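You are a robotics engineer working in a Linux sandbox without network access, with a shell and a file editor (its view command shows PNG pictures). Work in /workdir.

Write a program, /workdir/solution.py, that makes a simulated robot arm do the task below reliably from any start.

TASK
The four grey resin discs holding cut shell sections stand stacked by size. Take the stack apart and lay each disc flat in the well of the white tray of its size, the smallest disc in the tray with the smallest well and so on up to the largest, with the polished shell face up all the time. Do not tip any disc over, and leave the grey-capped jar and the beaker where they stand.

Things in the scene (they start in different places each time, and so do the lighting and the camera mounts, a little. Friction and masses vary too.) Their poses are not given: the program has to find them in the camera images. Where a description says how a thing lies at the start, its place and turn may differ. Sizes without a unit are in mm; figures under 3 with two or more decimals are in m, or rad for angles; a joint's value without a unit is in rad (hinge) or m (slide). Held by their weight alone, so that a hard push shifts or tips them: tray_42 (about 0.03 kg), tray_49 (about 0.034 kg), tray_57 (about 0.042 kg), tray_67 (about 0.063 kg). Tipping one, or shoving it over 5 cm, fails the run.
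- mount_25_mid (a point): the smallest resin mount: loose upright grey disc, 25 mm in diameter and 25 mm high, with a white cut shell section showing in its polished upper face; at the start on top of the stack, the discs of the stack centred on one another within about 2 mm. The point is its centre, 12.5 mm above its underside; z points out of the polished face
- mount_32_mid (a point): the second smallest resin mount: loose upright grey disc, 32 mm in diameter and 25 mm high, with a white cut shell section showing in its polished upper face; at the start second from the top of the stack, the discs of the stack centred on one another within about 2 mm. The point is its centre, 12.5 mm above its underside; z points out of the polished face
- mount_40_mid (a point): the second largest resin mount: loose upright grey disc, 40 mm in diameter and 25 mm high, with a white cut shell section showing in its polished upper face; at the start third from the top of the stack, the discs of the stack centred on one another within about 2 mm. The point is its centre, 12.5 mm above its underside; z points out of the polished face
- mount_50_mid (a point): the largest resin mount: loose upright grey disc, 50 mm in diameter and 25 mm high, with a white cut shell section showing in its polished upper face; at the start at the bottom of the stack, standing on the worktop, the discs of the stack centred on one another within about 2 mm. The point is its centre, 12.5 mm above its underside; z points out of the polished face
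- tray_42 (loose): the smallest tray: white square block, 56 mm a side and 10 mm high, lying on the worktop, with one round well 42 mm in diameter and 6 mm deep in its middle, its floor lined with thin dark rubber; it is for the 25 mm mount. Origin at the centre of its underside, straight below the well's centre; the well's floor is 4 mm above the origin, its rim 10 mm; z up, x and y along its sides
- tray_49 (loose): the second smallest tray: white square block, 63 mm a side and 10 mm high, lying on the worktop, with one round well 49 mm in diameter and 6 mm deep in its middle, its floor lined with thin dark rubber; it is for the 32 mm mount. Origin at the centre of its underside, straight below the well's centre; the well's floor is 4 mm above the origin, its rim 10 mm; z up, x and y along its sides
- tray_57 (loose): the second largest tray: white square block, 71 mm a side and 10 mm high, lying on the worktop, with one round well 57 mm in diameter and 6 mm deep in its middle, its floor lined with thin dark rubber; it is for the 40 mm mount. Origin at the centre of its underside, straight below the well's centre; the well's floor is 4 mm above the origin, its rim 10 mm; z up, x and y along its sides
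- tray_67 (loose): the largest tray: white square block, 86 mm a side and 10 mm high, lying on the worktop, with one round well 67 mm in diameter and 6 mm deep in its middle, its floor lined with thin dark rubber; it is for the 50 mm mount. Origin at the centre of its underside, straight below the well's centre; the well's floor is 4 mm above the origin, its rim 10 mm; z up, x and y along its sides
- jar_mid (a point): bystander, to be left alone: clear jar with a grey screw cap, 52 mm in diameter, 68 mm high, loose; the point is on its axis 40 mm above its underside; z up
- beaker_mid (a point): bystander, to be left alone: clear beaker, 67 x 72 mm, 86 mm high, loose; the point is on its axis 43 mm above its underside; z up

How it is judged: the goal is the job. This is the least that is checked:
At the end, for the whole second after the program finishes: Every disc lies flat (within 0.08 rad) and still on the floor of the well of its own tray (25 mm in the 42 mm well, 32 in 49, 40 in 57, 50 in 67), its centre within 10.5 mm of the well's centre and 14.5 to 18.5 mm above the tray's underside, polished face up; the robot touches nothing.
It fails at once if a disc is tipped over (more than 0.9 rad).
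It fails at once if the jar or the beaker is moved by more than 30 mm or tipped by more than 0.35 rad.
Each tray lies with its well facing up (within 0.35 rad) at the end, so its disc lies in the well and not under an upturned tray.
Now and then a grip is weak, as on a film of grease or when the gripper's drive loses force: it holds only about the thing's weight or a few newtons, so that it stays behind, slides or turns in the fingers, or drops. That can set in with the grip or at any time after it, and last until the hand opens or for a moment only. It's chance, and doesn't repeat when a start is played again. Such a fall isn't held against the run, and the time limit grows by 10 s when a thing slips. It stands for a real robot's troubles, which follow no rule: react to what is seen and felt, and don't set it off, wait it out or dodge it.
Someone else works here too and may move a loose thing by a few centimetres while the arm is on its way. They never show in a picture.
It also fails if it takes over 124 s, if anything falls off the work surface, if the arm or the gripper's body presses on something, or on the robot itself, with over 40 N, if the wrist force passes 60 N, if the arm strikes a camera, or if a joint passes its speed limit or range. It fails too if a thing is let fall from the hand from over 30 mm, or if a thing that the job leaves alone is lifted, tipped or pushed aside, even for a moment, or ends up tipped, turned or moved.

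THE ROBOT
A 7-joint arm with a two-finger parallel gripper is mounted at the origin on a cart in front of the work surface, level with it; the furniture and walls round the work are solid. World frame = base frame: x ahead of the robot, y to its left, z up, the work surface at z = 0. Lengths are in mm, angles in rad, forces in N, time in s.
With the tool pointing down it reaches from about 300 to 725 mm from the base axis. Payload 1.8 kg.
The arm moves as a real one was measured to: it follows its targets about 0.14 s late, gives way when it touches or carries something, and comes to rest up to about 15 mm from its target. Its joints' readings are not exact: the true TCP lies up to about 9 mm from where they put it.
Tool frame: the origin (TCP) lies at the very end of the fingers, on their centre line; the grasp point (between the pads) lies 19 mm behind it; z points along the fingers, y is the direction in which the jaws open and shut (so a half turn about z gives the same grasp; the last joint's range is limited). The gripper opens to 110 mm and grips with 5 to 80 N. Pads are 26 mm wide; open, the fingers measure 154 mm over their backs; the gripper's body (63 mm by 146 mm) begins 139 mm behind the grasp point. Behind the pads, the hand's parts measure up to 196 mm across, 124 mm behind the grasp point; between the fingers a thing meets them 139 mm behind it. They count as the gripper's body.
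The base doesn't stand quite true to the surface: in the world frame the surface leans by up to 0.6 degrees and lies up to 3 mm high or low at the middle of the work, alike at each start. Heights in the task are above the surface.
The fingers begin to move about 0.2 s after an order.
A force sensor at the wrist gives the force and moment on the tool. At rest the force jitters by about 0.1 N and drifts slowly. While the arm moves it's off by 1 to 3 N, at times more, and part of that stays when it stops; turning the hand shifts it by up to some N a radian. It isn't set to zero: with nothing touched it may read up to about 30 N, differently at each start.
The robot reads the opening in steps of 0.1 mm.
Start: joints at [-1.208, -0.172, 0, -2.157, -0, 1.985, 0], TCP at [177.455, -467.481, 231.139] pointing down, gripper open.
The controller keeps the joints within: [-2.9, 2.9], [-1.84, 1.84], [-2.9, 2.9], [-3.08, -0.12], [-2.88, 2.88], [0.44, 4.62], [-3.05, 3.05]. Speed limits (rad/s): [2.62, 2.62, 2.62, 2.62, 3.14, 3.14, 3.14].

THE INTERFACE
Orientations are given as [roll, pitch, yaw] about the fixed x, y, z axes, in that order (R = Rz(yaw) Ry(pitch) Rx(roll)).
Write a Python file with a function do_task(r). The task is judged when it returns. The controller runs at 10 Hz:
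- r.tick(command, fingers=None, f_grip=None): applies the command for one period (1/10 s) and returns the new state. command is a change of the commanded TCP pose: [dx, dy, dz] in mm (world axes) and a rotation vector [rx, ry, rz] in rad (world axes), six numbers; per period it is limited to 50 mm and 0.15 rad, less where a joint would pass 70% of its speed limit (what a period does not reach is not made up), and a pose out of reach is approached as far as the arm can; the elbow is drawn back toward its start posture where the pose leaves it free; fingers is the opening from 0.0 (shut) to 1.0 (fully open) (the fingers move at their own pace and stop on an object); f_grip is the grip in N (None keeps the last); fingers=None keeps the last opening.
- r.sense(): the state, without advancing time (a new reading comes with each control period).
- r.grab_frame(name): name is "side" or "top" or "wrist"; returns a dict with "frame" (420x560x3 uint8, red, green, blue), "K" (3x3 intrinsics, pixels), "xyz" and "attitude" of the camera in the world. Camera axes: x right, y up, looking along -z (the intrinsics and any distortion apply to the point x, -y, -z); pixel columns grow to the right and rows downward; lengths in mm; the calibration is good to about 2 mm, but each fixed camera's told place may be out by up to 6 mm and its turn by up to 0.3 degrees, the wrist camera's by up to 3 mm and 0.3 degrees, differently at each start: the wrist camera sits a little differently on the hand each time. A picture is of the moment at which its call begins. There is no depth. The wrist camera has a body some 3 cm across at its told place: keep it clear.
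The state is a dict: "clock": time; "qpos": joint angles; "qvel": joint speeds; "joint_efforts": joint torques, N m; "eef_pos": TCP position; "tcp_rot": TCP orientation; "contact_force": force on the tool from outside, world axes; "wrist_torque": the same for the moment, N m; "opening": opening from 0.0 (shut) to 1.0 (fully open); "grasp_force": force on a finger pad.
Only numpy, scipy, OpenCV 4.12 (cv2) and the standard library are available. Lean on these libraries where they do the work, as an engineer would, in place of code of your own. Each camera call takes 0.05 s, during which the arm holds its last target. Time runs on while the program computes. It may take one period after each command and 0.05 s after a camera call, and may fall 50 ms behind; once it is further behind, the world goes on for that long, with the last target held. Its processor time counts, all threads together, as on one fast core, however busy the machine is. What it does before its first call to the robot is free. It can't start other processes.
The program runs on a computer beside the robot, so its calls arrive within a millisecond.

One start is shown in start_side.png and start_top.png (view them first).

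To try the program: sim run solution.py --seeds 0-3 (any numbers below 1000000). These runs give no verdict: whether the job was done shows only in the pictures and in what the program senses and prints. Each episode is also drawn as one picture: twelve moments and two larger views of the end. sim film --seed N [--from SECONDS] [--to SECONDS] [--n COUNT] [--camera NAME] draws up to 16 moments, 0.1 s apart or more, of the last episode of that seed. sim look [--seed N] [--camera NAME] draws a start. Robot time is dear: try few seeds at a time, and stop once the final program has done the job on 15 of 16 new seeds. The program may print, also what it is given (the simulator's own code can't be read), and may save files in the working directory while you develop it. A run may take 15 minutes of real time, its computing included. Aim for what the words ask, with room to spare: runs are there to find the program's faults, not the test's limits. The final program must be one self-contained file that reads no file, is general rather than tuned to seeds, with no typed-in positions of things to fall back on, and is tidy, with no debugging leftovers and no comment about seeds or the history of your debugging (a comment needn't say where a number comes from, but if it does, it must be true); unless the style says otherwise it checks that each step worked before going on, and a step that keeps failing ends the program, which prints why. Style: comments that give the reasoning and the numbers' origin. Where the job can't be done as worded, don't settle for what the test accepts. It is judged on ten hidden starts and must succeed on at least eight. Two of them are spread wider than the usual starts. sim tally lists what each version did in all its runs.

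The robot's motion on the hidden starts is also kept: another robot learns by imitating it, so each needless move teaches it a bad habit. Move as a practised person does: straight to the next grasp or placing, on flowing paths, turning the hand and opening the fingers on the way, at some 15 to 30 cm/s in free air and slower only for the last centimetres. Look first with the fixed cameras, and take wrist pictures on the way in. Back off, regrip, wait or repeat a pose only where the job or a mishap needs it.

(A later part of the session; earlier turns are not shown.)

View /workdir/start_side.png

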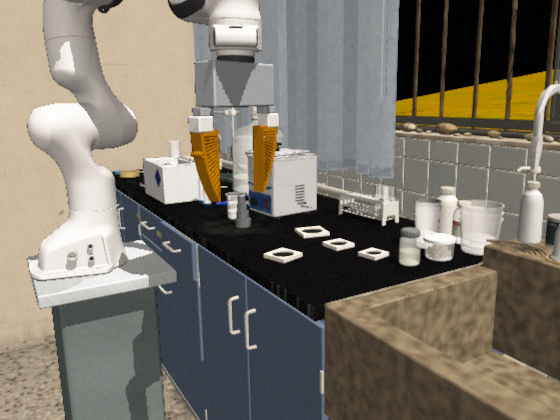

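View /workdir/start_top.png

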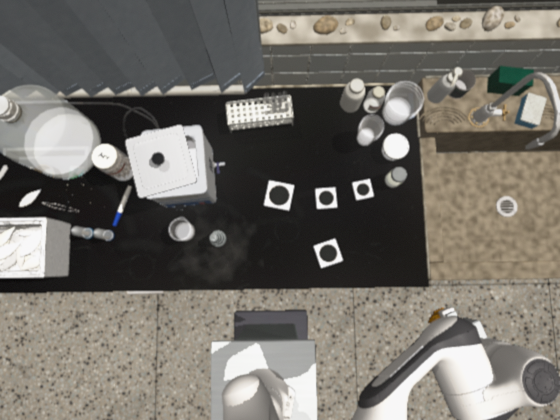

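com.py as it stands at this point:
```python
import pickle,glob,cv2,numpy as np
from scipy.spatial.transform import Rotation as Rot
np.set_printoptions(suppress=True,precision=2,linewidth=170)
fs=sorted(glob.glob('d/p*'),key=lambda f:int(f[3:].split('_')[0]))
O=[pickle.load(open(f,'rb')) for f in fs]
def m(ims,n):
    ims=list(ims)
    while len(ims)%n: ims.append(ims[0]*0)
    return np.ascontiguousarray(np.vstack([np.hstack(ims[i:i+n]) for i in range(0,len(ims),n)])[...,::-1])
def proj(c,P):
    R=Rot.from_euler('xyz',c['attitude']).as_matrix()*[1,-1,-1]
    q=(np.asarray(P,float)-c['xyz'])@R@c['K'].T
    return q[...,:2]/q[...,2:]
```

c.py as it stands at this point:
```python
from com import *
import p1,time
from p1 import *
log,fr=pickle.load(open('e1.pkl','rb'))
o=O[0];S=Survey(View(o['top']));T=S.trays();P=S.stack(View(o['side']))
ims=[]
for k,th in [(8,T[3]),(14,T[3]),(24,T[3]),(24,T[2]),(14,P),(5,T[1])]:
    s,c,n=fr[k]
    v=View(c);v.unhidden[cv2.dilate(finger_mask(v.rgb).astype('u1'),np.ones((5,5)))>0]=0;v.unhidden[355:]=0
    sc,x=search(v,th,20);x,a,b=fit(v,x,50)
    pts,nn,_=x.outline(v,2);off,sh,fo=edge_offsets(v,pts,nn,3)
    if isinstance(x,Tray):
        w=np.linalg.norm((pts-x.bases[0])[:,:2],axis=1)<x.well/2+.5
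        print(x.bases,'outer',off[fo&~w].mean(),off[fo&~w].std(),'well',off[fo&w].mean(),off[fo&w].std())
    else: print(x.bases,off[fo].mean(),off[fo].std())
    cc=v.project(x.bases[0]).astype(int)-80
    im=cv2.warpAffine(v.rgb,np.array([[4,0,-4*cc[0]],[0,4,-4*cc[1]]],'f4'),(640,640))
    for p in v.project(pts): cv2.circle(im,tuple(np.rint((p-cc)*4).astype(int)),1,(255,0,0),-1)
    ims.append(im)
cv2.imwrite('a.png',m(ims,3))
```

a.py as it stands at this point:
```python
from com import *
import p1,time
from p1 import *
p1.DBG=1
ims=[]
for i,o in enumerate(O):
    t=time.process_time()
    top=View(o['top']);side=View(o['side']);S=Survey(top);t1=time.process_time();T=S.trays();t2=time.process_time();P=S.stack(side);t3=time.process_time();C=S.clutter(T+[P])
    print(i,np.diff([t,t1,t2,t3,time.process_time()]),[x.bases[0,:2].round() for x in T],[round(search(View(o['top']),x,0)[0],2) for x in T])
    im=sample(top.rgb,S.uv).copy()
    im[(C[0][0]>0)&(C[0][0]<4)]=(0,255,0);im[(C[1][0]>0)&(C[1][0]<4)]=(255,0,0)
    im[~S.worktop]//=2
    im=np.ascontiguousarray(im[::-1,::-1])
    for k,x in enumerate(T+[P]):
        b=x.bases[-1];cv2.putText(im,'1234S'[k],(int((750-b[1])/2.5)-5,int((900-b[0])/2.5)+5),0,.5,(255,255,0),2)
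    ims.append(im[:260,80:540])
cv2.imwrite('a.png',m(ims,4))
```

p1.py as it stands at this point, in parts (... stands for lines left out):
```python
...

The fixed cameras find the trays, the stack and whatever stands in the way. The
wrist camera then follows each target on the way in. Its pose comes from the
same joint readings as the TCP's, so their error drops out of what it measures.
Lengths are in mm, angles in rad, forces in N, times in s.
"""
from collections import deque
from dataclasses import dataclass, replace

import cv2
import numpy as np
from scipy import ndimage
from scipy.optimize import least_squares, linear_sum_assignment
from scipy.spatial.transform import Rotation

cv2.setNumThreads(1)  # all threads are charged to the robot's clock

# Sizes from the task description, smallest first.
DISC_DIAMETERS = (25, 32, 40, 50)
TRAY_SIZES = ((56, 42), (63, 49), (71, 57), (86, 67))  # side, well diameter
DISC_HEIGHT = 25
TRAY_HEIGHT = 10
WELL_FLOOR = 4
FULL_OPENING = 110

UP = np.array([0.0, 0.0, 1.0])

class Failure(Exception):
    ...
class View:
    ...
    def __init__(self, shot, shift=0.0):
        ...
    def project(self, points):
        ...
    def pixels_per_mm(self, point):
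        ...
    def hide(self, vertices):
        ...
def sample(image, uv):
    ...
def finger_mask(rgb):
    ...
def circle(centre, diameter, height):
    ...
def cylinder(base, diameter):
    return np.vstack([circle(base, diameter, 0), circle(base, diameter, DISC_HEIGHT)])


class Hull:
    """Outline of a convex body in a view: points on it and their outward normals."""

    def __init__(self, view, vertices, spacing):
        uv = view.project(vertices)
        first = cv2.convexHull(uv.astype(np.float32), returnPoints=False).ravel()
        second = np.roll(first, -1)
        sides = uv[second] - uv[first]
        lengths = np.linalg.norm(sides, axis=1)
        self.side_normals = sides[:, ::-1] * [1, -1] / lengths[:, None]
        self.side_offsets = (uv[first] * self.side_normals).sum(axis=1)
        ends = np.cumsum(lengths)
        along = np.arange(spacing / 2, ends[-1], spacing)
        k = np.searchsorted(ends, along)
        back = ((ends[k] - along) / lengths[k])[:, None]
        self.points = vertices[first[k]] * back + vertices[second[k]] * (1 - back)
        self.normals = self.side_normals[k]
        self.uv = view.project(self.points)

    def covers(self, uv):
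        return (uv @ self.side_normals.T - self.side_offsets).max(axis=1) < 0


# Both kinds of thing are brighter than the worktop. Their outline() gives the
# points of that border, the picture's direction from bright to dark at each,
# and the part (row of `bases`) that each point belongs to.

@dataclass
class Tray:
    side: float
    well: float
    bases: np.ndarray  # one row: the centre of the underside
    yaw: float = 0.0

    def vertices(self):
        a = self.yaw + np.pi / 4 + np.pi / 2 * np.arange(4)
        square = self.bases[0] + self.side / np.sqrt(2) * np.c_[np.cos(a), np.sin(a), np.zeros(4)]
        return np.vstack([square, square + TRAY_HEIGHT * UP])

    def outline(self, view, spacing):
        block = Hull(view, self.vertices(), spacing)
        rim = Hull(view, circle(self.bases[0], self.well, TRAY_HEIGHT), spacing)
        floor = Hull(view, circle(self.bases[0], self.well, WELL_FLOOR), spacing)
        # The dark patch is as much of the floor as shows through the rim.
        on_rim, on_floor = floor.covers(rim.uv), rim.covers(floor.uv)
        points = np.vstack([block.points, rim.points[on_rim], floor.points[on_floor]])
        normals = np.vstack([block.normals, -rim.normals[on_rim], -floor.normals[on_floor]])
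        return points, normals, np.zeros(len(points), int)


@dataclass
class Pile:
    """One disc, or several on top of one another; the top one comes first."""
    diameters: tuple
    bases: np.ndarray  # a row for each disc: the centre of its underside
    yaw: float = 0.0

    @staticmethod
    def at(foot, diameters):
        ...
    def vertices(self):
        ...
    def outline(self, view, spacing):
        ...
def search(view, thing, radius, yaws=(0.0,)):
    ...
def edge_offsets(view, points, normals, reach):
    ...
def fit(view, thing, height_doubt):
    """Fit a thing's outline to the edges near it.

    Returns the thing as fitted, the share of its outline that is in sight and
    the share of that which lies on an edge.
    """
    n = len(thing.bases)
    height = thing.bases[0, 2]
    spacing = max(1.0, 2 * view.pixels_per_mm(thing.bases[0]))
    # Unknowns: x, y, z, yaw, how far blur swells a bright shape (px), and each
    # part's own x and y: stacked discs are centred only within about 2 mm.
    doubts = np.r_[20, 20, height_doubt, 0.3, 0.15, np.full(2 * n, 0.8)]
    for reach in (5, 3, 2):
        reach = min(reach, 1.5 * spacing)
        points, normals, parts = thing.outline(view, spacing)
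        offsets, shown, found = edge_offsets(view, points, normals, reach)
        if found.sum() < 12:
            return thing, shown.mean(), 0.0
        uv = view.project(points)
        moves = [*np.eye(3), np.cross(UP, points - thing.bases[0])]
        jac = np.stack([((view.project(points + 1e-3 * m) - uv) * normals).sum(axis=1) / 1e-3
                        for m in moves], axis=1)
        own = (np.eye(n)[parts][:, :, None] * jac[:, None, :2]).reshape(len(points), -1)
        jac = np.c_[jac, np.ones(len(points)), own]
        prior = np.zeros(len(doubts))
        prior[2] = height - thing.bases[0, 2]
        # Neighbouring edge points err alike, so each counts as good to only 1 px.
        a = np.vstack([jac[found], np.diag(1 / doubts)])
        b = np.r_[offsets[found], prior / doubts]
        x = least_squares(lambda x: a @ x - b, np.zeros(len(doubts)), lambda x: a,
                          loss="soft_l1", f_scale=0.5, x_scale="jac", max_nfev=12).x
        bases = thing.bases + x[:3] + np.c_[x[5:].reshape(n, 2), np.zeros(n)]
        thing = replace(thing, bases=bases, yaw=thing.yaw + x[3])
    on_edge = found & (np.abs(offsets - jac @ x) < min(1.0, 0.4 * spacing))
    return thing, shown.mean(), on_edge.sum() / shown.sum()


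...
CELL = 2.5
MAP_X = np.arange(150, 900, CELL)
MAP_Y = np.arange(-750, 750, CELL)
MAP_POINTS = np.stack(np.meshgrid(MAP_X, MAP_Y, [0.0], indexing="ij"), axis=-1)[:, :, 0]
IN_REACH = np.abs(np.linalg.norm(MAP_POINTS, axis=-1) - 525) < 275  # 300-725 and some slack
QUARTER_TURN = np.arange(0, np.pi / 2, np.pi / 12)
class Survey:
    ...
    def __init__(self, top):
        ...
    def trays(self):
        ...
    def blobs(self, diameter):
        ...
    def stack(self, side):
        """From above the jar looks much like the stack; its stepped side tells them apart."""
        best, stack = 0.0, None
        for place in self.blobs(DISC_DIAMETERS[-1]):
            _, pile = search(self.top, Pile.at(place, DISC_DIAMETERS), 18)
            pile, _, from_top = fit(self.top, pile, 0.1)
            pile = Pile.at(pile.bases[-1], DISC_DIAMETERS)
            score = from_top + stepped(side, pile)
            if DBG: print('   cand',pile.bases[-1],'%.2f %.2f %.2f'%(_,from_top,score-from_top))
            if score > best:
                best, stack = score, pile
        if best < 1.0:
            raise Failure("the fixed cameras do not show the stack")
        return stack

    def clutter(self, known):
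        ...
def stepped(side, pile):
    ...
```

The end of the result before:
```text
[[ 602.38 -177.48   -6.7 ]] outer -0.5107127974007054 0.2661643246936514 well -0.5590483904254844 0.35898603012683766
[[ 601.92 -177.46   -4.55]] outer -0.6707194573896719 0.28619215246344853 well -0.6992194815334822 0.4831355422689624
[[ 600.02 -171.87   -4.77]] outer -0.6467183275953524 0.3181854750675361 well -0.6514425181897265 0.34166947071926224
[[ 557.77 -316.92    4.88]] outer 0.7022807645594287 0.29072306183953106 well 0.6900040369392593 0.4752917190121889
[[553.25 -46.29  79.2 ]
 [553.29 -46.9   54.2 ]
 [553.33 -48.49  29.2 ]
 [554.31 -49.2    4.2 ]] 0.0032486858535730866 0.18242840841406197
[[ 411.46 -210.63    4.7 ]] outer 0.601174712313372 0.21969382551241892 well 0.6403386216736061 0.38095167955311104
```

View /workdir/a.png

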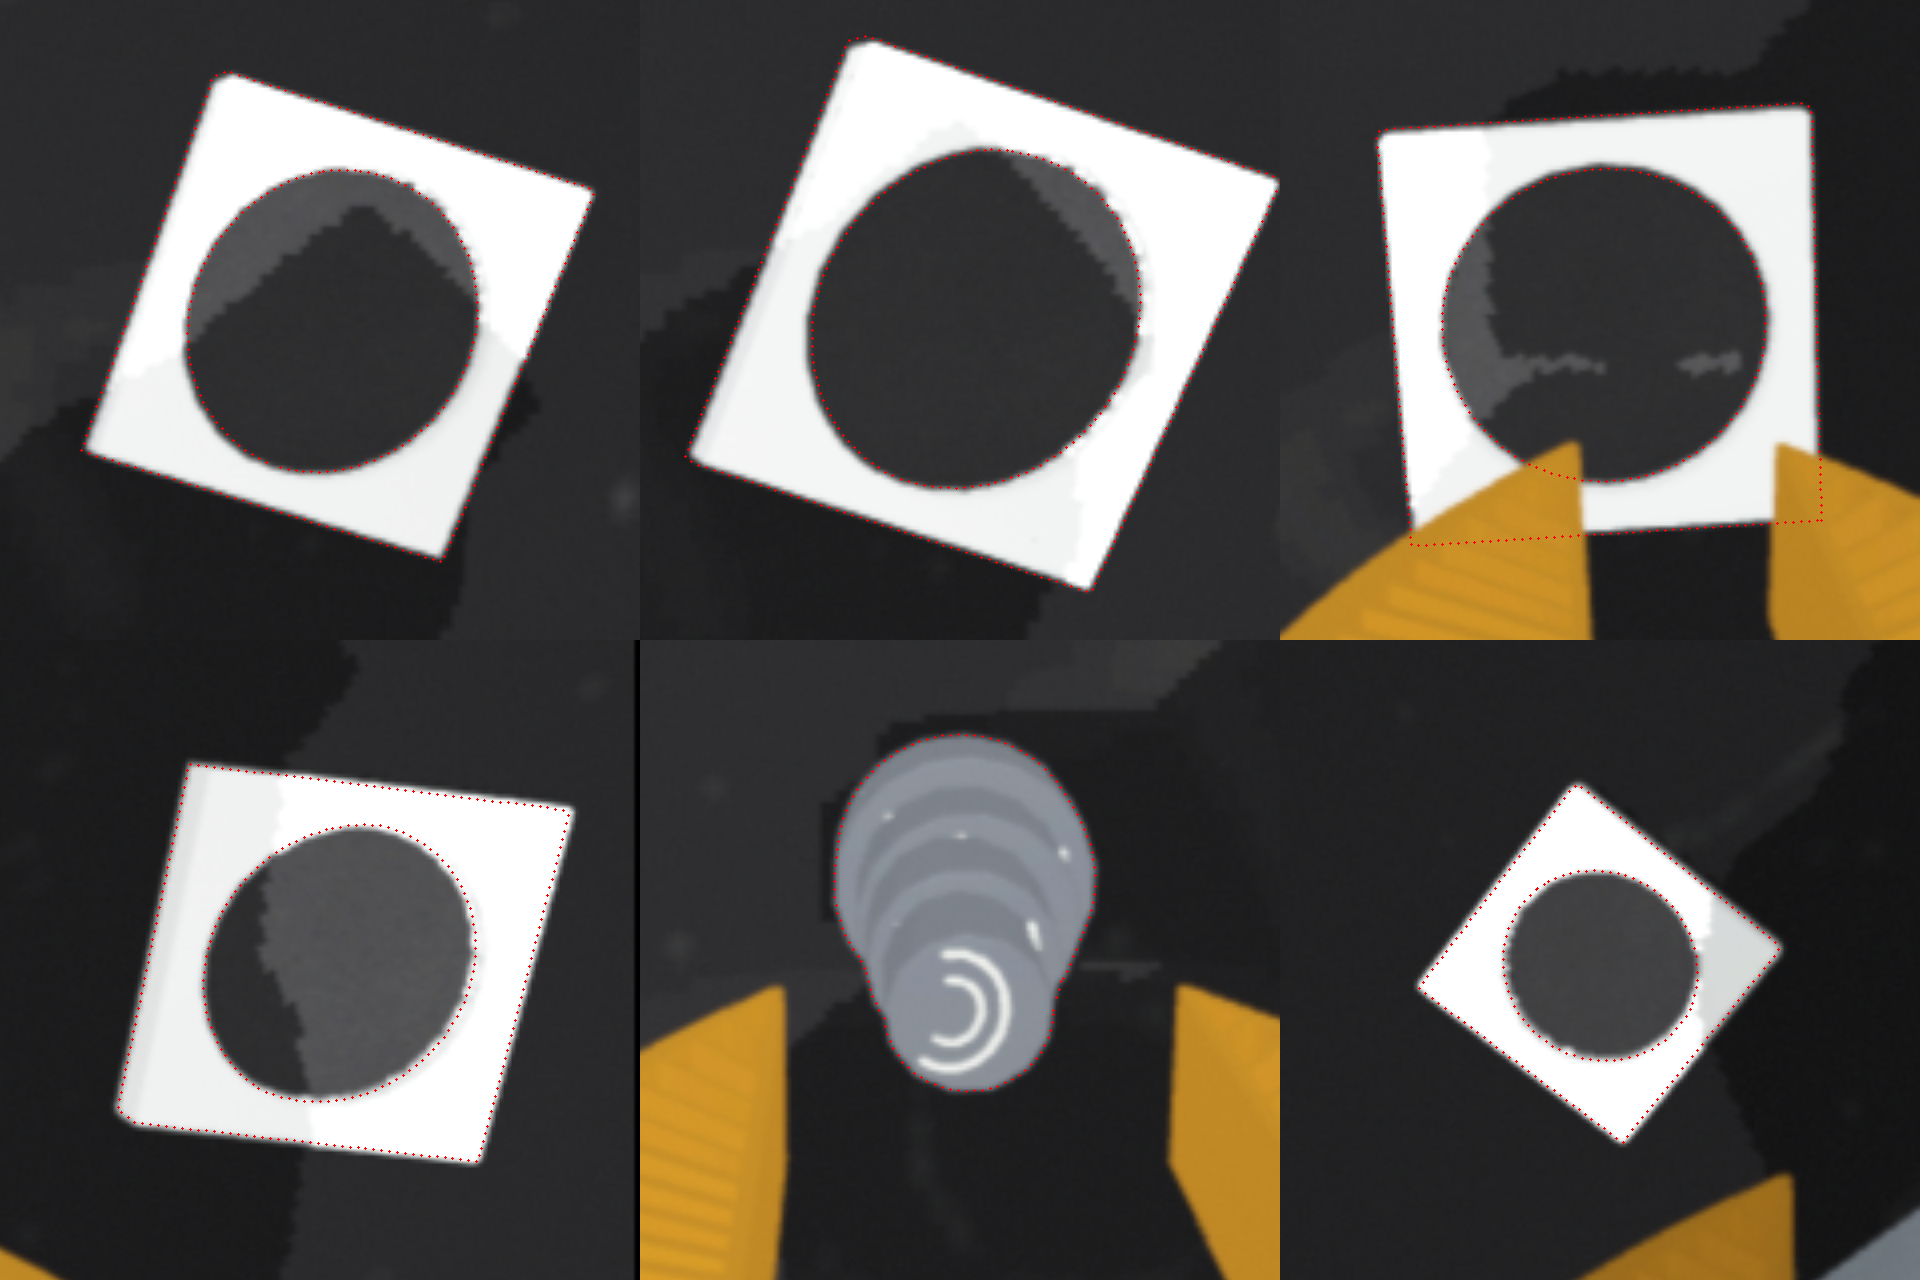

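```bash
cd /workdir; cat > c.py <<'E'
from com import *
from p1 import *
A=[]
for o in O:
    v=View(o['top']);T=Survey(v).trays();row=[]
    for x in T:
        pts,nn,_=x.outline(v,1);off,sh,fo=edge_offsets(v,pts,nn,1.5)
        w=np.linalg.norm((pts-x.bases[0])[:,:2],axis=1)<x.well/2+.5;k=2/v.pixels_per_mm(x.bases[0])
        row+=[x.side+k*off[fo&~w].mean(),x.well-k*off[fo&w].mean()]
    A.append(row)
print(np.mean(A,0),np.std(A,0))
E
python3 c.py
python3 - <<'E'
s=open('p1.py').read()
s=s.replace("DBG=0\n","").replace("""            if DBG: print('   cand',pile.bases[-1],'%.2f %.2f %.2f'%(_,from_top,score-from_top))\n""","")
s=s.replace("""TRAY_SIZES = ((56, 42), (63, 49), (71, 57), (86, 67))  # side, well diameter
""","""# Side and well diameter. The largest side is described as 86, but it measures 81
# in the pictures, and the distance to a tray is worked out from its apparent size.
TRAY_SIZES = ((56, 42), (63, 49), (71, 57), (81, 67))
""")
s=s.replace("""    yaw: float = 0.0

    def vertices(self):
        a =""","""    yaw: float = 0.0
    swell = 0.5  # px by which an overexposed white edge may spread

    def vertices(self):
        a =""")
s=s.replace("""    yaw: float = 0.0

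    @static""","""    yaw: float = 0.0
    swell = 0.1  # px; grey is seldom overexposed

    @static""")
s=s.replace("0.3, 0.15, np.full","0.3, thing.swell, np.full")
s=s.replace("from scipy.spatial.transform","from scipy.spatial import ConvexHull\nfrom scipy.spatial.transform")
open('p1.py','w').write(s)
E
cat > p2.py <<'E'


# ------------------------------------------------------------------- routes

FREE_SPEED = 270
LIFT_SPEED = 170
TURN_SPEED = 1.1  # the controller allows 1.5 rad/s
HEADROOM = 22     # over what is crossed: covers the arm's lag and the rounding of corners


@dataclass
class Obstacle:
    distance: callable  # from points (..., 2) to its footprint
    top: float
    berth: float        # closer than this, the hand goes over it

    @staticmethod
    def mapped(distances, top):
        def distance(xy):
            cells = np.moveaxis((xy - [MAP_X[0], MAP_Y[0]]) / CELL, -1, 0)
            return ndimage.map_coordinates(distances, cells, order=0, mode="nearest")
        return Obstacle(distance, top, 40)

    @staticmethod
    def round(base, diameter, height):
        return Obstacle(lambda xy: np.linalg.norm(xy - base[:2], axis=-1) - diameter / 2,
                        base[2] + height, 15)


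def hand_shape(opening, load):
    """The hand as upright cylinders: x, y (at yaw 0), radius, underside above the TCP."""
    half = opening / 2
    parts = [(77, 16, 22, 200), (0, 0, 32, 143)]  # camera, middle of the body
    for side in (1, -1):
        parts += [(0, side * (half + 9), 15, 0),    # pad: 26 wide, at most 22 thick
                  (0, side * (half + 25), 17, 50),  # the finger thickens upwards
                  (0, side * max(45, half + 15), 38, 143)]  # end of the body
    if load:
        parts.append((0, 0, load / 2, -GRIP_HEIGHT))
    return np.array(parts, float).T


def plan_route(start, goal, hover, hand, obstacles):
    """Waypoints (x, y, z, yaw, speed) from `start` to `hover` above `goal`.

    A disc can be held at any yaw, so the final yaw and a sideways bow of the path
    are chosen to keep the hand clear of things with little travel and turning.
    """
    x, y, radius, underside = hand
    s = np.linspace(0, 1, 21)
    chord = goal[:2] - start[:2]
    across = np.array([-chord[1], chord[0]])
    bows = np.array([0, 0.1, -0.1, 0.2, -0.2, 0.35, -0.35])
    paths = start[:2] + s[:, None] * chord + (bows[:, None] * 4 * s * (1 - s))[..., None] * across
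    bearing = np.arctan2(goal[1], goal[0])  # the yaw that puts the last joint mid-range
    ends = bearing + np.linspace(-1.8, 1.8, 19)
    yaws = start[3] + (ends[:, None] - start[3]) * s
    cos, sin = np.cos(yaws)[..., None], np.sin(yaws)[..., None]
    # Axes: final yaw, bow, place along the path, part of the hand, x and y.
    parts = paths[:, :, None] + np.stack([cos * x - sin * y, sin * x + cos * y], axis=-1)[:, None]

    heights = np.zeros(parts.shape[:3]) + start[2] + s * (goal[2] + hover - start[2])
    straight = heights.copy()
    crowding = np.zeros(parts.shape[:2])
    for obstacle in obstacles:
        gap = obstacle.distance(parts) - radius
        pinch = np.maximum(30 - gap, 0) ** 2
        if np.isinf(obstacle.top):
            crowding += pinch.max(axis=(2, 3)) + pinch.max(axis=3).mean(axis=2)
        else:
            over = np.where(gap < obstacle.berth, obstacle.top + HEADROOM - underside, 0)
            heights = np.maximum(heights, over.max(axis=3))
        crowding += (pinch[:, :, -1] * (goal[2] + underside < obstacle.top)).max(axis=2)
    beyond_reach = np.maximum(np.abs(np.linalg.norm(paths, axis=-1) - 520) - 205, 0).max(axis=1)
    cost = (np.linalg.norm(np.diff(paths, axis=1), axis=-1).sum(axis=1) + 5 * beyond_reach
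            + 0.5 * (heights - straight).max(axis=2) + 0.4 * crowding
            + (30 * (ends - start[3]) ** 2 + 25 * (ends - bearing) ** 2)[:, None])
    i, j = np.unravel_index(cost.argmin(), cost.shape)

    # One arch over everything, like a string pulled tight, not a hop over each thing.
    profile = np.c_[s, heights[i, j]]
    corners = np.sort(ConvexHull(np.vstack([profile, [[0, -1e3], [1, -1e3]]])).vertices)[:-2]
    z = np.interp(s, *profile[corners].T)
    route = np.c_[paths[j], z, yaws[i], np.full(len(s), FREE_SPEED)]
    route[0, 4] = LIFT_SPEED
    return np.vstack([route, [*goal[:2], goal[2] + hover, ends[i], LIFT_SPEED]])


# ---------------------------------------------------------------------- arm

PERIOD = 0.1
LAG = 0.16  # the stated 0.14 s and a little more, as seen in vertical moves
SMOOTHING = np.array([1, 2, 3, 2, 1]) / 9
GRIP_FORCE = 25


def pointing_down(yaw):
    return Rotation.from_euler("xyz", [np.pi, 0, yaw])


class Arm:
    """Follows routes with the tool pointing down.

    A lead point runs along the route; its running mean is the reference, which
    rounds corners and ramps speeds. Friction leaves the arm some mm off its
    command, so a trim integrates the difference between where the arm is and
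    where a frictionless one would be.
    """

    def __init__(self, robot):
        self.robot = robot
        self.state = robot.sense()
        self.sent = (self.tcp, self.attitude)
        self.trim = np.zeros(6)
        self.fingers = FULL_OPENING
        self.reference = np.r_[self.tcp, self.state["tcp_rot"][2]]
        self.halt()

    @property
    def tcp(self):
        return np.array(self.state["eef_pos"])

    @property
    def attitude(self):
        return Rotation.from_euler("xyz", self.state["tcp_rot"])

    @property
    def opening(self):
        return self.state["opening"] * FULL_OPENING

    def halt(self):
        """Give up the route, and go no lower than the arm is now."""
        self.reference[2] = max(self.reference[2], self.tcp[2])
        self.route = np.empty((0, 5))
        self.lead = self.reference.copy()
        self.trail = deque([self.lead.copy()] * len(SMOOTHING), len(SMOOTHING))
        self.past = deque([np.r_[self.state["clock"], self.reference]], 6)

    def shift(self, offset):
        self.lead[:3] += offset
        self.route[:, :3] += offset

    def head_vertically(self, *legs):
        """Set a route of (height, speed) legs straight up or down."""
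        x, y, _, yaw = self.lead
        self.route = np.array([[x, y, z, yaw, speed] for z, speed in legs])

    def step(self, trimming=True):
        """Run one control period."""
        time = PERIOD
        while len(self.route):
            way = self.route[0, :4] - self.lead
            needed = max(np.linalg.norm(way[:3]) / self.route[0, 4], abs(way[3]) / TURN_SPEED)
            if needed > time:
                self.lead += way * time / needed
                break
            self.lead += way
            time -= needed
            self.route = self.route[1:]
        self.trail.append(self.lead.copy())
        motion = SMOOTHING @ np.array(self.trail) - self.reference
        self.reference += motion

        position = self.reference[:3] + self.trim[:3]
        attitude = Rotation.from_rotvec(self.trim[3:]) * pointing_down(self.reference[3])
        command = np.r_[position - self.sent[0], (attitude * self.sent[1].inv()).as_rotvec()]
        self.state = self.robot.tick(command, self.fingers / FULL_OPENING, GRIP_FORCE)
        self.sent = (position, attitude)

        self.past.append(np.r_[self.state["clock"], self.reference])
        if trimming:
            times, *poses = np.array(self.past).T
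            due = np.array([np.interp(times[-1] - LAG, times, p) for p in poses])
            error = np.r_[due[:3] - self.tcp,
                          (pointing_down(due[3]) * self.attitude.inv()).as_rotvec()]
            # At speed the error is mostly a wrong guess of the lag: trust it less.
            speeds = np.r_[[np.linalg.norm(motion[:2])] * 2, abs(motion[2])] / PERIOD
            gain = np.r_[0.35 / (1 + speeds / 100), 0.15, 0.15, 0.1]
            limit = np.repeat([20, 0.04], 3)
            self.trim = np.clip(self.trim + gain * error, -limit, limit)

    def finish_route(self):
        while len(self.route):
            self.step()

    def settle(self):
        for _ in SMOOTHING:
            self.step()


class WristCamera:
    """The wrist camera, its told place corrected by where it sees the fingertips."""

    # The open fingers' nearer tip corners in the tool frame, as this method
    # finds them on average over many mountings of the camera.
    TIPS = np.array([[11.4, -55.3, 0.0], [11.4, 55.3, 0.0]])
    CARRIAGE_ROW = 355  # below this picture row are the fingers' grey carriages

    def __init__(self, arm):
        self.arm = arm
        self.correction = np.zeros(3)
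        view = View(arm.robot.grab_frame("wrist"))
        to_tool = arm.attitude.inv()
        told = to_tool.apply(view.origin - arm.tcp)
        rays = to_tool.apply(np.c_[self.tip_pixels(view, to_tool.inv().apply(self.TIPS) + arm.tcp),
                                   [1, 1]] @ np.linalg.inv(view.K).T @ view.axes.T)
        rays /= rays[:, 2:]
        depth = (self.TIPS[1, 1] - self.TIPS[0, 1]) / (rays[1, 1] - rays[0, 1])
        correction = (self.TIPS - depth * rays).mean(axis=0) - told
        if np.linalg.norm(correction) < 7:  # more than 3 mm and 0.3 degrees can explain
            self.correction = correction

    @staticmethod
    def tip_pixels(view, tips):
        zoom, pixels = 4, []
        for (u, v), inward in zip(np.rint(view.project(tips)).astype(int), (1, -1)):
            patch = view.rgb[v - 15:v + 45, u - 25:u + 25].astype(np.float32)
            mask = ndimage.binary_opening(finger_mask(cv2.resize(patch, None, fx=zoom, fy=zoom)))
            top = mask.any(axis=1).argmax()
            # The tip's inner edge runs about 40 px straight down from the corner.
            edge = mask[top + 4 * zoom:top + 35 * zoom]
            columns = np.arange(mask.shape[1])
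            column = inward * np.where(edge, inward * columns, -len(columns)).max(axis=1).mean()
            pixels.append((np.array([column, top]) + 0.5) / zoom - 0.5 + [u - 25, v - 15])
        return np.array(pixels)

    def view(self, load=0):
        """A picture, with the fingers and a held disc of diameter `load` masked."""
        arm = self.arm
        view = View(arm.robot.grab_frame("wrist"), arm.attitude.apply(self.correction))
        view.unhidden[cv2.dilate(finger_mask(view.rgb).astype(np.uint8), np.ones((5, 5))) > 0] = 0
        view.unhidden[self.CARRIAGE_ROW:] = 0
        if load:
            view.hide(cylinder(arm.tcp - GRIP_HEIGHT * UP, load + 6))
        return view


# ---------------------------------------------------------------------- job

# The fingertips stay this far above the disc's underside: clear of the disc
# below and of the tray's rim (6 above the well's floor), with 14 mm of the side
# and the centre of mass between the pads.
GRIP_HEIGHT = 11
GRASP_GAP = 30    # added to the diameter when the fingers come down round a disc
RELEASE_GAP = 16  # added when they let go
HOVER = 42        # the last stretch is vertical; it starts 28 above a disc's top
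MOVED = 14        # a larger correction than this is not camera error: plan anew
TOUCH_FORCE = 3.5  # just above the force sensor's error in motion
BUMP_FORCE = 10
ATTEMPTS = 4


class Mishap(Exception):
    """Something went wrong that another attempt may put right."""


def locate(view, thing, radius, height_doubt=2.5):
    """The thing as seen within `radius` of its place and the match (0 to 1), or (None, 0)."""
    yaws = QUARTER_TURN[::2] if isinstance(thing, Tray) and radius > 20 else (0.0,)
    score, thing = search(view, thing, radius, yaws)
    if score > 0.3:
        thing, shown, on_edge = fit(view, thing, height_doubt)
        if shown > 0.3 and on_edge > 0.6:
            return thing, on_edge
    return None, 0.0


def in_sight(view, thing):
    points, _, _ = thing.outline(view, 8)
    return sample(view.unhidden, view.project(points)[None]).mean() > 0.4


class Job:
    def __init__(self, robot):
        self.arm = Arm(robot)
        survey = Survey(View(robot.grab_frame("top")))
        self.trays = survey.trays()
        stack = survey.stack(View(robot.grab_frame("side")))
        self.clutter = survey.clutter([stack, *self.trays])
        self.camera = WristCamera(self.arm)
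        self.piles = [stack]  # all discs that are not in the hand
        self.load = 0         # diameter of the disc in the hand
        self.level = 0.0      # the worktop's height by the joint readings

    def run(self):
        for diameter, tray in zip(DISC_DIAMETERS, self.trays):
            self.transfer(diameter, tray)
            print(f"{self.arm.state['clock']:.1f} s: the {diameter} mm disc is in its tray")
        self.arm.settle()

    def transfer(self, diameter, tray):
        pile = self.piles[0]
        for _ in range(ATTEMPTS):
            try:
                self.pick(pile)
                self.place(tray)
                pile = self.check_placing(diameter, tray)
            except Mishap as mishap:
                print(f"{self.arm.state['clock']:.1f} s: {mishap}")
                pile = self.recover(diameter)
            if self.lies_in(pile, tray):
                return
        raise Failure(f"the {diameter} mm disc is not in its tray after {ATTEMPTS} attempts")

    @staticmethod
    def lies_in(pile, tray):
        # A disc 8.5 mm off centre meets the wall; any further and it rests on the rim.
        offset = np.linalg.norm((pile.bases[0] - tray.bases[0])[:2])
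        print('DBG off', (pile.bases[0] - tray.bases[0]).round(1))
        return len(pile.diameters) == 1 and offset < 7

    def set_route(self, goal, hover, target=None):
        obstacles = [Obstacle.mapped(distances, top + self.level) for distances, top in self.clutter]
        obstacles += [Obstacle.round(t.bases[0], t.side * np.sqrt(2), TRAY_HEIGHT)
                      for t in self.trays if t is not target]
        for pile in self.piles:
            for base, diameter in zip(pile.bases, pile.diameters):
                obstacles.append(Obstacle.round(base, diameter, DISC_HEIGHT))
                if pile is target:
                    break
        hand = hand_shape(self.load or self.arm.fingers, self.load)
        self.arm.route = plan_route(self.arm.lead, goal, hover, hand, obstacles)

    def check_load(self):
        if self.load and self.arm.opening < self.load - 3:
            raise Mishap(f"the {self.load} mm disc slipped out of the fingers")

    def track(self, thing):
        """Update a thing from a wrist picture; return how far it shifted, or None if unseen."""
        view = self.camera.view(self.load)
        seen, _ = locate(view, thing, 15)
        if seen is None and in_sight(view, thing):
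            seen, _ = locate(view, thing, 65)
        if seen is None:
            print('DBG unseen', self.arm.state['clock'], self.arm.tcp.round(), in_sight(view, thing))
            return None
        shift = seen.bases[0] - thing.bases[0]
        print('DBG seen %.1f'%self.arm.state['clock'], self.arm.tcp.round(), seen.bases[0].round(1), shift.round(1), round(_,2))
        thing.bases, thing.yaw = seen.bases, seen.yaw
        return shift

    def come_down_on(self, thing, height, legs):
        """Fly over a thing and descend towards `height` above its base, watching it.

        `legs` are the descent's (height above that goal, speed). Returns the
        goal once the descent is over, and whether something was felt under the hand.
        """
        arm = self.arm
        self.set_route(thing.bases[0] + height * UP, HOVER, thing)
        descending = sighted = False
        since_picture = idle = 0
        force_zero = arm.state["contact_force"][2]
        while True:
            arm.step()
            self.check_load()
            goal = thing.bases[0] + height * UP
            distance = np.linalg.norm((goal - arm.tcp)[:2])
            above = arm.tcp[2] - goal[2]
            idle = 0 if len(arm.route) else idle + 1

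            # The sensor's zero wanders, so it is followed until contact is possible.
            force = arm.state["contact_force"][2] - force_zero
            near = descending and above < 16
            if force > (TOUCH_FORCE if near and self.load else BUMP_FORCE):
                print('DBG touch', round(force,1), (arm.tcp-goal).round(1))
                arm.halt()
                return goal, True
            if not near:
                force_zero += 0.4 * force
            if descending and idle and (above < legs[-1][0] + 2.5 or idle > 10):
                print('DBG end', round(force,1), (arm.tcp-goal).round(1))
                return goal, False

            since_picture += 1
            if distance < 200 and not near and since_picture >= (3 if sighted else 2):
                since_picture = 0
                shift = self.track(thing)
                if shift is None:
                    if idle > 8:
                        self.find_again(thing)
                        self.set_route(thing.bases[0] + height * UP, HOVER, thing)
                    continue
                sighted = distance < 110
                if np.linalg.norm(shift[:2]) > MOVED:
                    if descending:
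                        arm.halt()
                    descending = False
                    self.set_route(thing.bases[0] + height * UP, HOVER, thing)
                else:
                    arm.shift(shift)
            if sighted and not descending and not len(arm.route):
                descending = True
                floor = thing.bases[0, 2] + height
                arm.head_vertically(*[(floor + rest, speed) for rest, speed in legs])

    def pick(self, pile):
        arm, diameter = self.arm, pile.diameters[0]
        arm.fingers = diameter + GRASP_GAP
        _, bumped = self.come_down_on(pile, GRIP_HEIGHT, [(12, 130), (0, 70)])
        if bumped:
            raise Mishap(f"the fingers met something on the way to the {diameter} mm disc")
        if pile is self.piles[0]:
            self.level = pile.bases[-1, 2]
        arm.fingers = 0
        for _ in range(12):
            before = arm.opening
            arm.step(trimming=False)
            if arm.opening < diameter + 10 and abs(arm.opening - before) < 0.5:
                break
        print('DBG grip', round(arm.opening,1), arm.state['grasp_force'], (arm.tcp-pile.bases[0]).round(1))
        if abs(arm.opening - diameter) > 3:
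            raise Mishap(f"the fingers closed to {arm.opening:.0f} mm on the {diameter} mm disc")
        self.load = diameter
        pile.diameters, pile.bases = pile.diameters[1:], pile.bases[1:]
        self.piles = [p for p in self.piles if p.diameters]
        # Straight up first, so that a disc which stays behind is not dragged off.
        arm.head_vertically((arm.lead[2] + HOVER, LIFT_SPEED))
        while len(arm.route):
            arm.step()
            self.check_load()

    def place(self, tray):
        arm = self.arm
        tray.bases[0, 2] = self.level
        # The descent ends on contact, or 4 mm past where contact was due.
        self.come_down_on(tray, WELL_FLOOR + GRIP_HEIGHT, [(8, 110), (-4, 30)])
        arm.halt()
        arm.fingers = self.load + RELEASE_GAP
        for _ in range(10):
            arm.step(trimming=False)
            if arm.opening > self.load + 3:
                break
        else:
            raise Failure("the fingers do not open")
        self.load = 0

    def check_placing(self, diameter, tray):
        """Rise off the disc and look where it lies."""
        arm = self.arm
        expected = Pile.at(np.r_[arm.tcp[:2], tray.bases[0, 2] + WELL_FLOOR], (diameter,))
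        arm.head_vertically((arm.lead[2] + HOVER + 10, LIFT_SPEED))
        arm.finish_route()
        view = self.camera.view()
        disc, shown, on_edge = fit(view, search(view, expected, 10)[1], 0.5)
        print('DBG placed', round(shown,2), round(on_edge,2))
        if on_edge < 0.4:
            raise Mishap(f"the {diameter} mm disc is not seen where it was set down")
        self.piles.append(disc)
        return disc

    def overlook(self, place):
        """Yield wrist pictures of the worktop round a place, from three sides in turn."""
        arm = self.arm
        outward = place[:2] / np.linalg.norm(place[:2])
        for back, aside in ((40, 0), (120, 0), (40, 100)):
            xy = place[:2] - back * outward + aside * np.array([outward[1], -outward[0]])
            self.set_route(np.r_[xy, self.level + 150], 0)
            arm.finish_route()
            arm.settle()
            yield self.camera.view(self.load)

    def find_again(self, thing):
        for view in self.overlook(thing.bases[0]):
            seen, _ = locate(view, thing, 100)
            if seen is not None:
                thing.bases, thing.yaw = seen.bases, seen.yaw
                return
        raise Failure("the wrist camera cannot find the next thing")

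    def recover(self, diameter):
        raise Failure("todo")


def do_task(r):
    try:
        Job(r).run()
    except Failure as failure:
        print(f"Stopped: {failure}")
E
cat > wrap.py <<'E'

_do=do_task
def do_task(r):
    import pickle,os
    log=[];fr=[]
    class W:
        def sense(s): return r.sense()
        def tick(s,c,f=None,g=None):
            st=r.tick(c,f,g);log.append((st,np.array(c),f));return st
        def grab_frame(s,n):
            st=r.sense();c=r.grab_frame(n);fr.append((st,c,n));return c
    try: _do(W())
    finally:
        n='L/%d.pkl'%os.getpid();pickle.dump((log,fr),open(n,'wb'));print('log',n)
E
mkdir -p L; cat p1.py p2.py wrap.py > dev.py; sim run dev.py --seeds 0
```

```text
[58.82 38.95 65.98 45.88 74.02 53.83 83.76 63.93] [0.4  0.41 0.56 0.49 0.52 0.32 0.54 0.33]
seed 0: ran (5.32 s, 0.17 s of it while the program computed)
  peaks (forces smoothed over 0.04 s; joint_speed as a share of its limit): {'wrist_N': 1.58, 'joint_speed': 0.17}
  printed:
    DBG seen 2.1 [ 425. -180.  164.] [556.6 -42.4  76. ] [1.8 7.8 1. ] 0.98
    DBG seen 2.4 [ 462. -136.  150.] [555.6 -43.5  77. ] [-1.  -1.1  1. ] 0.99
    DBG seen 2.6 [500. -96. 142.] [555.  -44.3  77.7] [-0.7 -0.8  0.7] 0.97
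    DBG seen 3.0 [543. -48. 128.] [554.7 -45.3  79.4] [-0.3 -1.   1.7] 1.0
    DBG end -1.3 [ 0.9 -2.4 -0.6]
    DBG grip 21.9 24.997340901754797 [ 2.7 -0.3  9.2]
    4.0 s: the fingers closed to 22 mm on the 25 mm disc
    Stopped: todo
    log L/1319.pkl
seed 0 drawn, picture: /workdir/pics/film_19_0.png
1 run
```

```bash
cd /workdir; python3 - <<'E'
s=open('p2.py').read()
s=s.replace("if abs(arm.opening - diameter) > 3:","if abs(arm.opening - (diameter - PAD_GIVE)) > 4:")
s=s.replace("self.arm.opening < self.load - 3:","self.arm.opening < self.load - PAD_GIVE - 5:")
s=s.replace("HOVER = 42 ","PAD_GIVE = 3      # the opening reads this much less than the diameter it grips\nHOVER = 42 ")
s=s.replace('''        raise Failure("todo")
''','''        """Get the hand clear after a mishap and find the disc; return the pile it tops."""
        arm = self.arm
        arm.halt()
        place = np.r_[arm.tcp[:2], self.level]
        self.load = 0
        arm.fingers = diameter + GRASP_GAP
        pile = next((p for p in self.piles if p.diameters[0] == diameter), None)
        if pile is not None:  # it was never lifted
            arm.head_vertically((pile.bases[0, 2] + GRIP_HEIGHT + HOVER, LIFT_SPEED))
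            arm.finish_route()
            return pile
        arm.head_vertically((max(arm.lead[2], self.level + 60), LIFT_SPEED))
        arm.finish_route()
        arm.settle()
        for view in chain([self.camera.view()], self.overlook(place)):
            pile = self.back_on_stack(view, diameter) or self.lying_about(view, diameter, place)
            if pile is not None:
                return pile
        raise Failure(f"the {diameter} mm disc is not seen upright near where it was lost")

    def back_on_stack(self, view, diameter):
        rest = next((p for p in self.piles if p.diameters[0] > diameter), None)
        if rest is None:
            return None
        bases = np.vstack([rest.bases[0] + DISC_HEIGHT * UP, rest.bases])
        whole, match = locate(view, Pile((diameter, *rest.diameters), bases), 10)
        if match <= locate(view, rest, 10)[1]:
            return None
        rest.diameters, rest.bases = whole.diameters, whole.bases
        return rest

    def lying_about(self, view, diameter, place):
        for pile in self.piles:
            view.hide(pile.vertices())
        disc, _ = locate(view, Pile.at(place + WELL_FLOOR * UP, (diameter,)), 130, 5)
        if disc is not None:
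            self.piles.append(disc)
        return disc
''')
open('p2.py','w').write(s)
s=open('p1.py').read()
s=s.replace("from dataclasses import dataclass, replace\n","from dataclasses import dataclass, replace\nfrom itertools import chain\n").replace("@dataclass\n","@dataclass(eq=False)\n")
open('p1.py','w').write(s)
E
cat p1.py p2.py wrap.py > dev.py; sim run dev.py --seeds 0-1
```

```text
seed 0: ran (29.73 s, 0.13 s of it while the program computed)
  peaks (forces smoothed over 0.04 s; joint_speed as a share of its limit): {'wrist_N': 5.81, 'joint_speed': 0.25}
  printed:
    DBG seen 2.1 [ 425. -180.  164.] [556.6 -42.4  76. ] [1.8 7.8 1. ] 0.98
    DBG seen 2.3 [ 462. -136.  150.] [555.6 -43.5  76.9] [-1.  -1.1  0.9] 0.98
    DBG seen 2.6 [500. -96. 142.] [555.  -44.3  77.7] [-0.7 -0.8  0.8] 0.97
    DBG seen 2.9 [543. -48. 128.] [554.7 -45.3  79.4] [-0.3 -1.   1.7] 1.0
    DBG end -0.7 [ 0.9 -2.4 -0.6]
    DBG grip 21.9 24.99744600383565 [ 2.7 -0.3  9.2]
    DBG unseen 4.4833 [561. -47. 104.] False
    DBG unseen 4.7333 [552. -31. 122.] False
    DBG unseen 4.9833 [520.   5. 108.] False
    DBG unseen 5.2333 [482.  45.  83.] False
    DBG seen 5.5 [451.  74.  66.] [441.3  85.4   5.7] [1.  1.6 1.4] 0.99
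    DBG seen 5.8 [439.  83.  60.] [440.8  85.5   4.4] [-0.5  0.1 -1.3] 1.0
    DBG seen 6.2 [438.  83.  48.] [440.7  85.4   4.4] [-0.1 -0.1  0. ] 1.0
    DBG end 3.4 [-3.2  0.1 -3.9]
    DBG placed 0.94 0.23
    7.4 s: the 25 mm disc is not seen where it was set down
    DBG off [ -4.8  -0.2 -15. ]
    9.0 s: the 25 mm disc is in its tray
    DBG seen 9.3 [399.  76. 156.] [555.6 -45.   54.4] [0.7 1.  0. ] 0.97
    DBG seen 9.5 [409.  67. 150.] [555.5 -45.1  54.6] [-0.1 -0.1  0.2] 0.97
    DBG seen 9.8 [442.  45. 140.] [555.6 -46.3  52.5] [ 0.1 -1.2 -2.1] 0.97
    DBG seen 10.0 [487.  10. 126.] [555.  -46.5  51.9] [-0.6 -0.2 -0.6] 0.96
    DBG seen 10.4 [539. -33. 102.] [554.7 -46.   53.8] [-0.4  0.5  2. ] 1.0
    DBG end -0.8 [0.4 0.3 2. ]
    DBG grip 29.0 24.999008467420936 [ 1.5 -0.9  9.9]
    DBG unseen 12.1333 [541. -77.  99.] False
    DBG unseen 12.3833 [ 498. -123.   90.] False
    DBG seen 12.6 [ 459. -161.   75.] [ 412.5 -210.4    3.2] [ 2.5 -0.7 -0.6] 1.0
    DBG seen 13.0 [ 418. -203.   60.] [ 412.6 -210.8    4.3] [ 0.1 -0.4  1. ] 1.0
    DBG seen 13.3 [ 409. -207.   44.] [ 412.5 -211.     4.4] [-0.1 -0.2  0.2] 1.0
    DBG end 0.1 [-5.   0.  -3.7]
    DBG placed 0.76 0.17
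    14.6 s: the 32 mm disc is not seen where it was set down
    DBG off [-1.7 -0.8 -0.9]
    16.2 s: the 32 mm disc is in its tray
    DBG seen 16.8 [ 413. -158.  135.] [556.  -47.6  28.3] [ 1.6  0.1 -0.6] 0.98
    DBG seen 17.1 [ 457. -122.  116.] [555.5 -47.6  28.1] [-0.6  0.  -0.2] 0.96
    DBG seen 17.3 [499. -89.  99.] [555.  -47.8  28.3] [-0.5 -0.2  0.2] 0.99
    DBG seen 17.7 [544. -51.  77.] [554.7 -48.2  29.1] [-0.3 -0.4  0.8] 1.0
    DBG end -1.1 [ 0.9 -0.9  0.5]
    DBG grip 37.0 25.00002220273018 [ 1.9 -0.3  9.9]
    DBG seen 19.7 [ 552. -147.   83.] [ 559.4 -316.7    6.1] [3.2 1.4 2. ] 0.97
    DBG seen 20.0 [ 547. -205.   78.] [ 559.2 -317.5    5.8] [-0.2 -0.8 -0.4] 1.0
    DBG seen 20.2 [ 550. -252.   69.] [ 559.  -317.8    5.5] [-0.2 -0.4 -0.2] 1.0
    DBG seen 20.6 [ 555. -309.   58.] [ 558.7 -317.8    6.3] [-0.2  0.1  0.8] 1.0
    DBG end -0.3 [ 1.   1.2 -2.1]
    DBG placed 0.92 0.13
    22.0 s: the 40 mm disc is not seen where it was set down
    DBG off [-1.3 -1.6  1.2]
    22.7 s: the 40 mm disc is in its tray
    DBG seen 23.3 [ 560. -248.   61.] [554.3 -46.8   2.8] [-1.3  1.9 -1.4] 0.98
    DBG seen 23.6 [ 560. -183.   62.] [554.4 -47.2   2.3] [ 0.1 -0.4 -0.4] 1.0
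    DBG seen 23.8 [ 556. -131.   61.] [554.6 -47.6   2.2] [ 0.2 -0.4 -0.1] 1.0
    DBG seen 24.2 [552. -62.  52.] [555.3 -48.7   4.2] [ 0.7 -1.1  2. ] 0.99
    DBG seen 24.5 [547. -46.  36.] [555.3 -48.7   4.2] [-0. -0.  0.] 1.0
    DBG end -0.8 [-7.8 -3.3  1.7]
    DBG grip 47.0 25.000291850737995 [ 0.2 -0.4 10.4]
    DBG seen 25.9 [561. -53.  27.] [ 603.8 -172.6    6.1] [1.9 1.6 1.9] 0.99
    DBG seen 26.1 [568. -71.  50.] [ 603.9 -172.6    6.1] [ 0.1 -0.   0. ] 0.99
    DBG seen 26.5 [ 583. -136.   71.] [ 603.7 -172.6    6.1] [-0.2  0.1 -0. ] 1.0
    DBG seen 26.8 [ 597. -174.   46.] [ 603.6 -172.7    7.6] [-0.1 -0.2  1.4] 1.0
    DBG end -0.3 [-0.8  1.8 -1.8]
    DBG placed 1.0 0.73
    DBG off [3.1 1.3 2.6]
    27.9 s: the 50 mm disc is in its tray
    log L/1355.pkl
seed 1: ran (40.99 s, 0.14 s of it while the program computed)
  peaks (forces smoothed over 0.04 s; joint_speed as a share of its limit): {'wrist_N': 5.73, 'joint_speed': 0.38}
  printed:
    DBG seen 2.6 [410. -13. 156.] [511.7 145.3  74.6] [ 7.8 -2.4 -0.4] 0.89
    DBG seen 2.8 [439.  40. 146.] [510.9 144.3  74.8] [-0.8 -1.   0.2] 0.97
    DBG seen 3.1 [469.  83. 138.] [510.2 143.1  75.8] [-0.7 -1.2  1. ] 0.94
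    DBG seen 3.4 [502. 136. 124.] [508.4 142.9  72.1] [-1.9 -0.2 -3.6] 0.73
    DBG end -0.2 [ 4.6  1.4 -0. ]
    DBG grip 22.2 24.999829073203728 [4.3 3.  8.7]
    DBG unseen 6.0917 [514. -82.  91.] False
    DBG seen 6.3 [ 535. -130.   79.] [ 620.5 -245.1    9.9] [10.4 -6.2 12.7] 0.79
    DBG seen 6.6 [ 564. -176.   68.] [ 620.2 -245.2    7.3] [-0.3 -0.1 -2.5] 0.97
    DBG seen 6.9 [ 605. -232.   61.] [ 619.9 -245.     7.7] [-0.4  0.2  0.4] 0.96
    DBG end -0.2 [ 0.4  0.6 -2. ]
    DBG placed 0.72 0.5
    DBG off [-4.9 -2.2  4. ]
    8.4 s: the 25 mm disc is in its tray
    DBG unseen 9.7417 [527. -55. 105.] False
    DBG unseen 9.9917 [510.  -2. 107.] False
    DBG seen 10.2 [502.  48. 106.] [511.4 144.4  47.3] [3.5 1.1 0.2] 1.0
    DBG seen 10.6 [495. 116. 106.] [507.7 144.6  45.9] [-3.7  0.2 -1.4] 0.68
    DBG seen 10.9 [499. 140.  87.] [507.9 143.6  47.9] [ 0.2 -1.   1.9] 0.71
    DBG end -1.4 [ 0.1 -2.4 -1.5]
    DBG grip 29.2 24.987521104048938 [5.5 1.6 9.9]
    DBG seen 12.3 [515. 142.  72.] [550.5 -23.9   4.6] [ 9.1 -3.6  6.7] 0.96
    DBG seen 12.5 [513. 127.  95.] [550.8 -23.1   7.3] [0.3 0.8 2.7] 0.85
    DBG seen 12.8 [505.  84.  96.] [550.7 -24.9   4.5] [-0.1 -1.7 -2.8] 0.93
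    DBG seen 13.0 [508.  29.  88.] [550.8 -25.    5.4] [ 0.1 -0.1  0.9] 1.0
    DBG seen 13.4 [529. -18.  68.] [550.4 -25.4   5.5] [-0.3 -0.4  0.1] 0.99
    DBG end 0.1 [ 2.4  0.8 -2.5]
    DBG placed 1.0 0.29
    14.8 s: the 32 mm disc is not seen where it was set down
    DBG off [ -5.2   0.6 -15.7]
    16.4 s: the 32 mm disc is in its tray
    DBG seen 16.7 [508. -20. 148.] [510.1 144.5  24.8] [0.9 1.1 1.9] 0.97
    DBG seen 16.9 [503. -12. 141.] [510.3 143.8  25.6] [ 0.2 -0.7  0.8] 0.97
    DBG seen 17.2 [495.  10. 133.] [510.5 143.   26. ] [ 0.2 -0.7  0.4] 0.97
    DBG seen 17.4 [485.  41. 132.] [510.6 142.5  25.7] [ 0.1 -0.6 -0.3] 0.86
    DBG seen 17.8 [480.  80. 129.] [511.1 141.4  26.4] [ 0.6 -1.1  0.7] 1.0
    DBG seen 18.1 [485. 118. 119.] [511.3 141.   26.1] [ 0.1 -0.3 -0.3] 1.0
    DBG seen 18.5 [504. 138.  86.] [511.  140.8  26.5] [-0.2 -0.3  0.4] 1.0
    DBG end -1.1 [1.3 0.9 0. ]
    DBG grip 37.1 24.983217877842208 [ 2.6  0.6 10.9]
    DBG seen 20.8 [522.  10.  97.] [ 684.9 -117.1    6.4] [10.4 -6.4  4.9] 0.98
    DBG seen 21.1 [540. -35.  86.] [ 684.6 -116.8    8. ] [-0.3  0.2  1.6] 0.96
    DBG seen 21.3 [586. -68.  78.] [ 684.3 -116.9    8.5] [-0.4 -0.   0.5] 0.99
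    DBG seen 21.7 [ 654. -108.   66.] [ 683.8 -116.9    8.4] [-0.5 -0.1 -0.1] 0.99
    DBG seen 22.0 [ 683. -117.   42.] [ 683.5 -116.8    8.1] [-0.2  0.1 -0.3] 0.98
    DBG end -0.2 [ 3.5  0.1 -1.7]
    DBG placed 1.0 0.15
    23.6 s: the 40 mm disc is not seen where it was set down
    DBG off [ 2.4 -2.5 -8.7]
    25.2 s: the 40 mm disc is in its tray
    DBG seen 26.0 [561. -36. 138.] [5.106e+02 1.436e+02 4.000e-01] [-1.1  1.3 -1.1] 0.96
    DBG seen 26.3 [523.  13. 134.] [5.113e+02 1.431e+02 5.000e-01] [ 0.7 -0.5  0.2] 0.95
    DBG seen 26.5 [505.  62. 122.] [511.8 142.7   1.3] [ 0.5 -0.4  0.8] 1.0
    DBG seen 26.9 [498. 125. 111.] [511.8 142.3   1.2] [ 0.1 -0.4 -0.1] 1.0
    DBG seen 27.2 [503. 140.  70.] [511.8 142.2   1.8] [-0.  -0.1  0.5] 1.0
    DBG seen 27.6 [511. 139.  34.] [511.6 142.2   2.2] [-0.2 -0.   0.5] 1.0
    DBG end -0.3 [1.9 1.4 1.6]
    DBG grip 47.0 24.9892614944838 [ 2.4  0.5 10.9]
    DBG unseen 30.1417 [462. -50.  83.] False
    DBG seen 30.4 [ 458. -101.   83.] [ 503.7 -250.     6.1] [10.3 -7.1  3.9] 0.98
    DBG seen 30.6 [ 458. -148.   80.] [ 503.6 -250.5    6.5] [-0.  -0.4  0.3] 0.96
    DBG seen 30.9 [ 475. -201.   72.] [ 503.7 -251.8    5.9] [ 0.  -1.3 -0.5] 0.85
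    DBG seen 31.2 [ 498. -248.   55.] [ 503.1 -250.9    7.2] [-0.6  0.8  1.3] 0.97
    DBG end -0.6 [ 0.2 -0.3 -2.1]
    DBG placed 1.0 0.2
    32.7 s: the 50 mm disc is not seen where it was set down
    DBG off [143.6 -78.6   1.8]
    DBG seen 33.6 [ 502. -251.   63.] [ 646.3 -328.4   12. ] [-0.4  1.2  2.9] 0.6
    DBG unseen 33.8417 [ 507. -252.   71.] True
    DBG unseen 34.0917 [ 531. -263.  105.] True
    DBG seen 34.3 [ 563. -283.  123.] [ 644.8 -335.9   24.9] [-1.6 -7.5 12.9] 0.68
    DBG unseen 34.6917 [ 608. -315.  113.] True
    DBG unseen 35.0417 [ 640. -338.   97.] True
    DBG unseen 35.3917 [ 644. -338.   65.] True
    DBG end 1.0 [ 4.7 -1.3 -0.2]
    DBG grip 49.4 24.99864462275582 [ 4.6 -0.5  6.7]
    DBG unseen 36.9417 [ 650. -336.   53.] False
    DBG unseen 37.1917 [ 645. -336.   90.] False
    DBG unseen 37.4417 [ 634. -330.  114.] False
    DBG unseen 37.6917 [ 602. -311.  120.] False
    DBG unseen 37.9417 [ 559. -285.  107.] False
    DBG seen 38.2 [ 519. -262.   78.] [ 502.8 -250.3    5.9] [-0.3  0.6  3.7] 0.87
    DBG touch 11.1 [-5.3  1.6 36.6]
    DBG placed 1.0 0.42
    DBG off [-2.5  1.1  3.8]
    39.1 s: the 50 mm disc is in its tray
    log L/1356.pkl
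seed 0 drawn, picture: /workdir/pics/film_21_0.png
seed 1 drawn, picture: /workdir/pics/film_21_1.png
2 run
```

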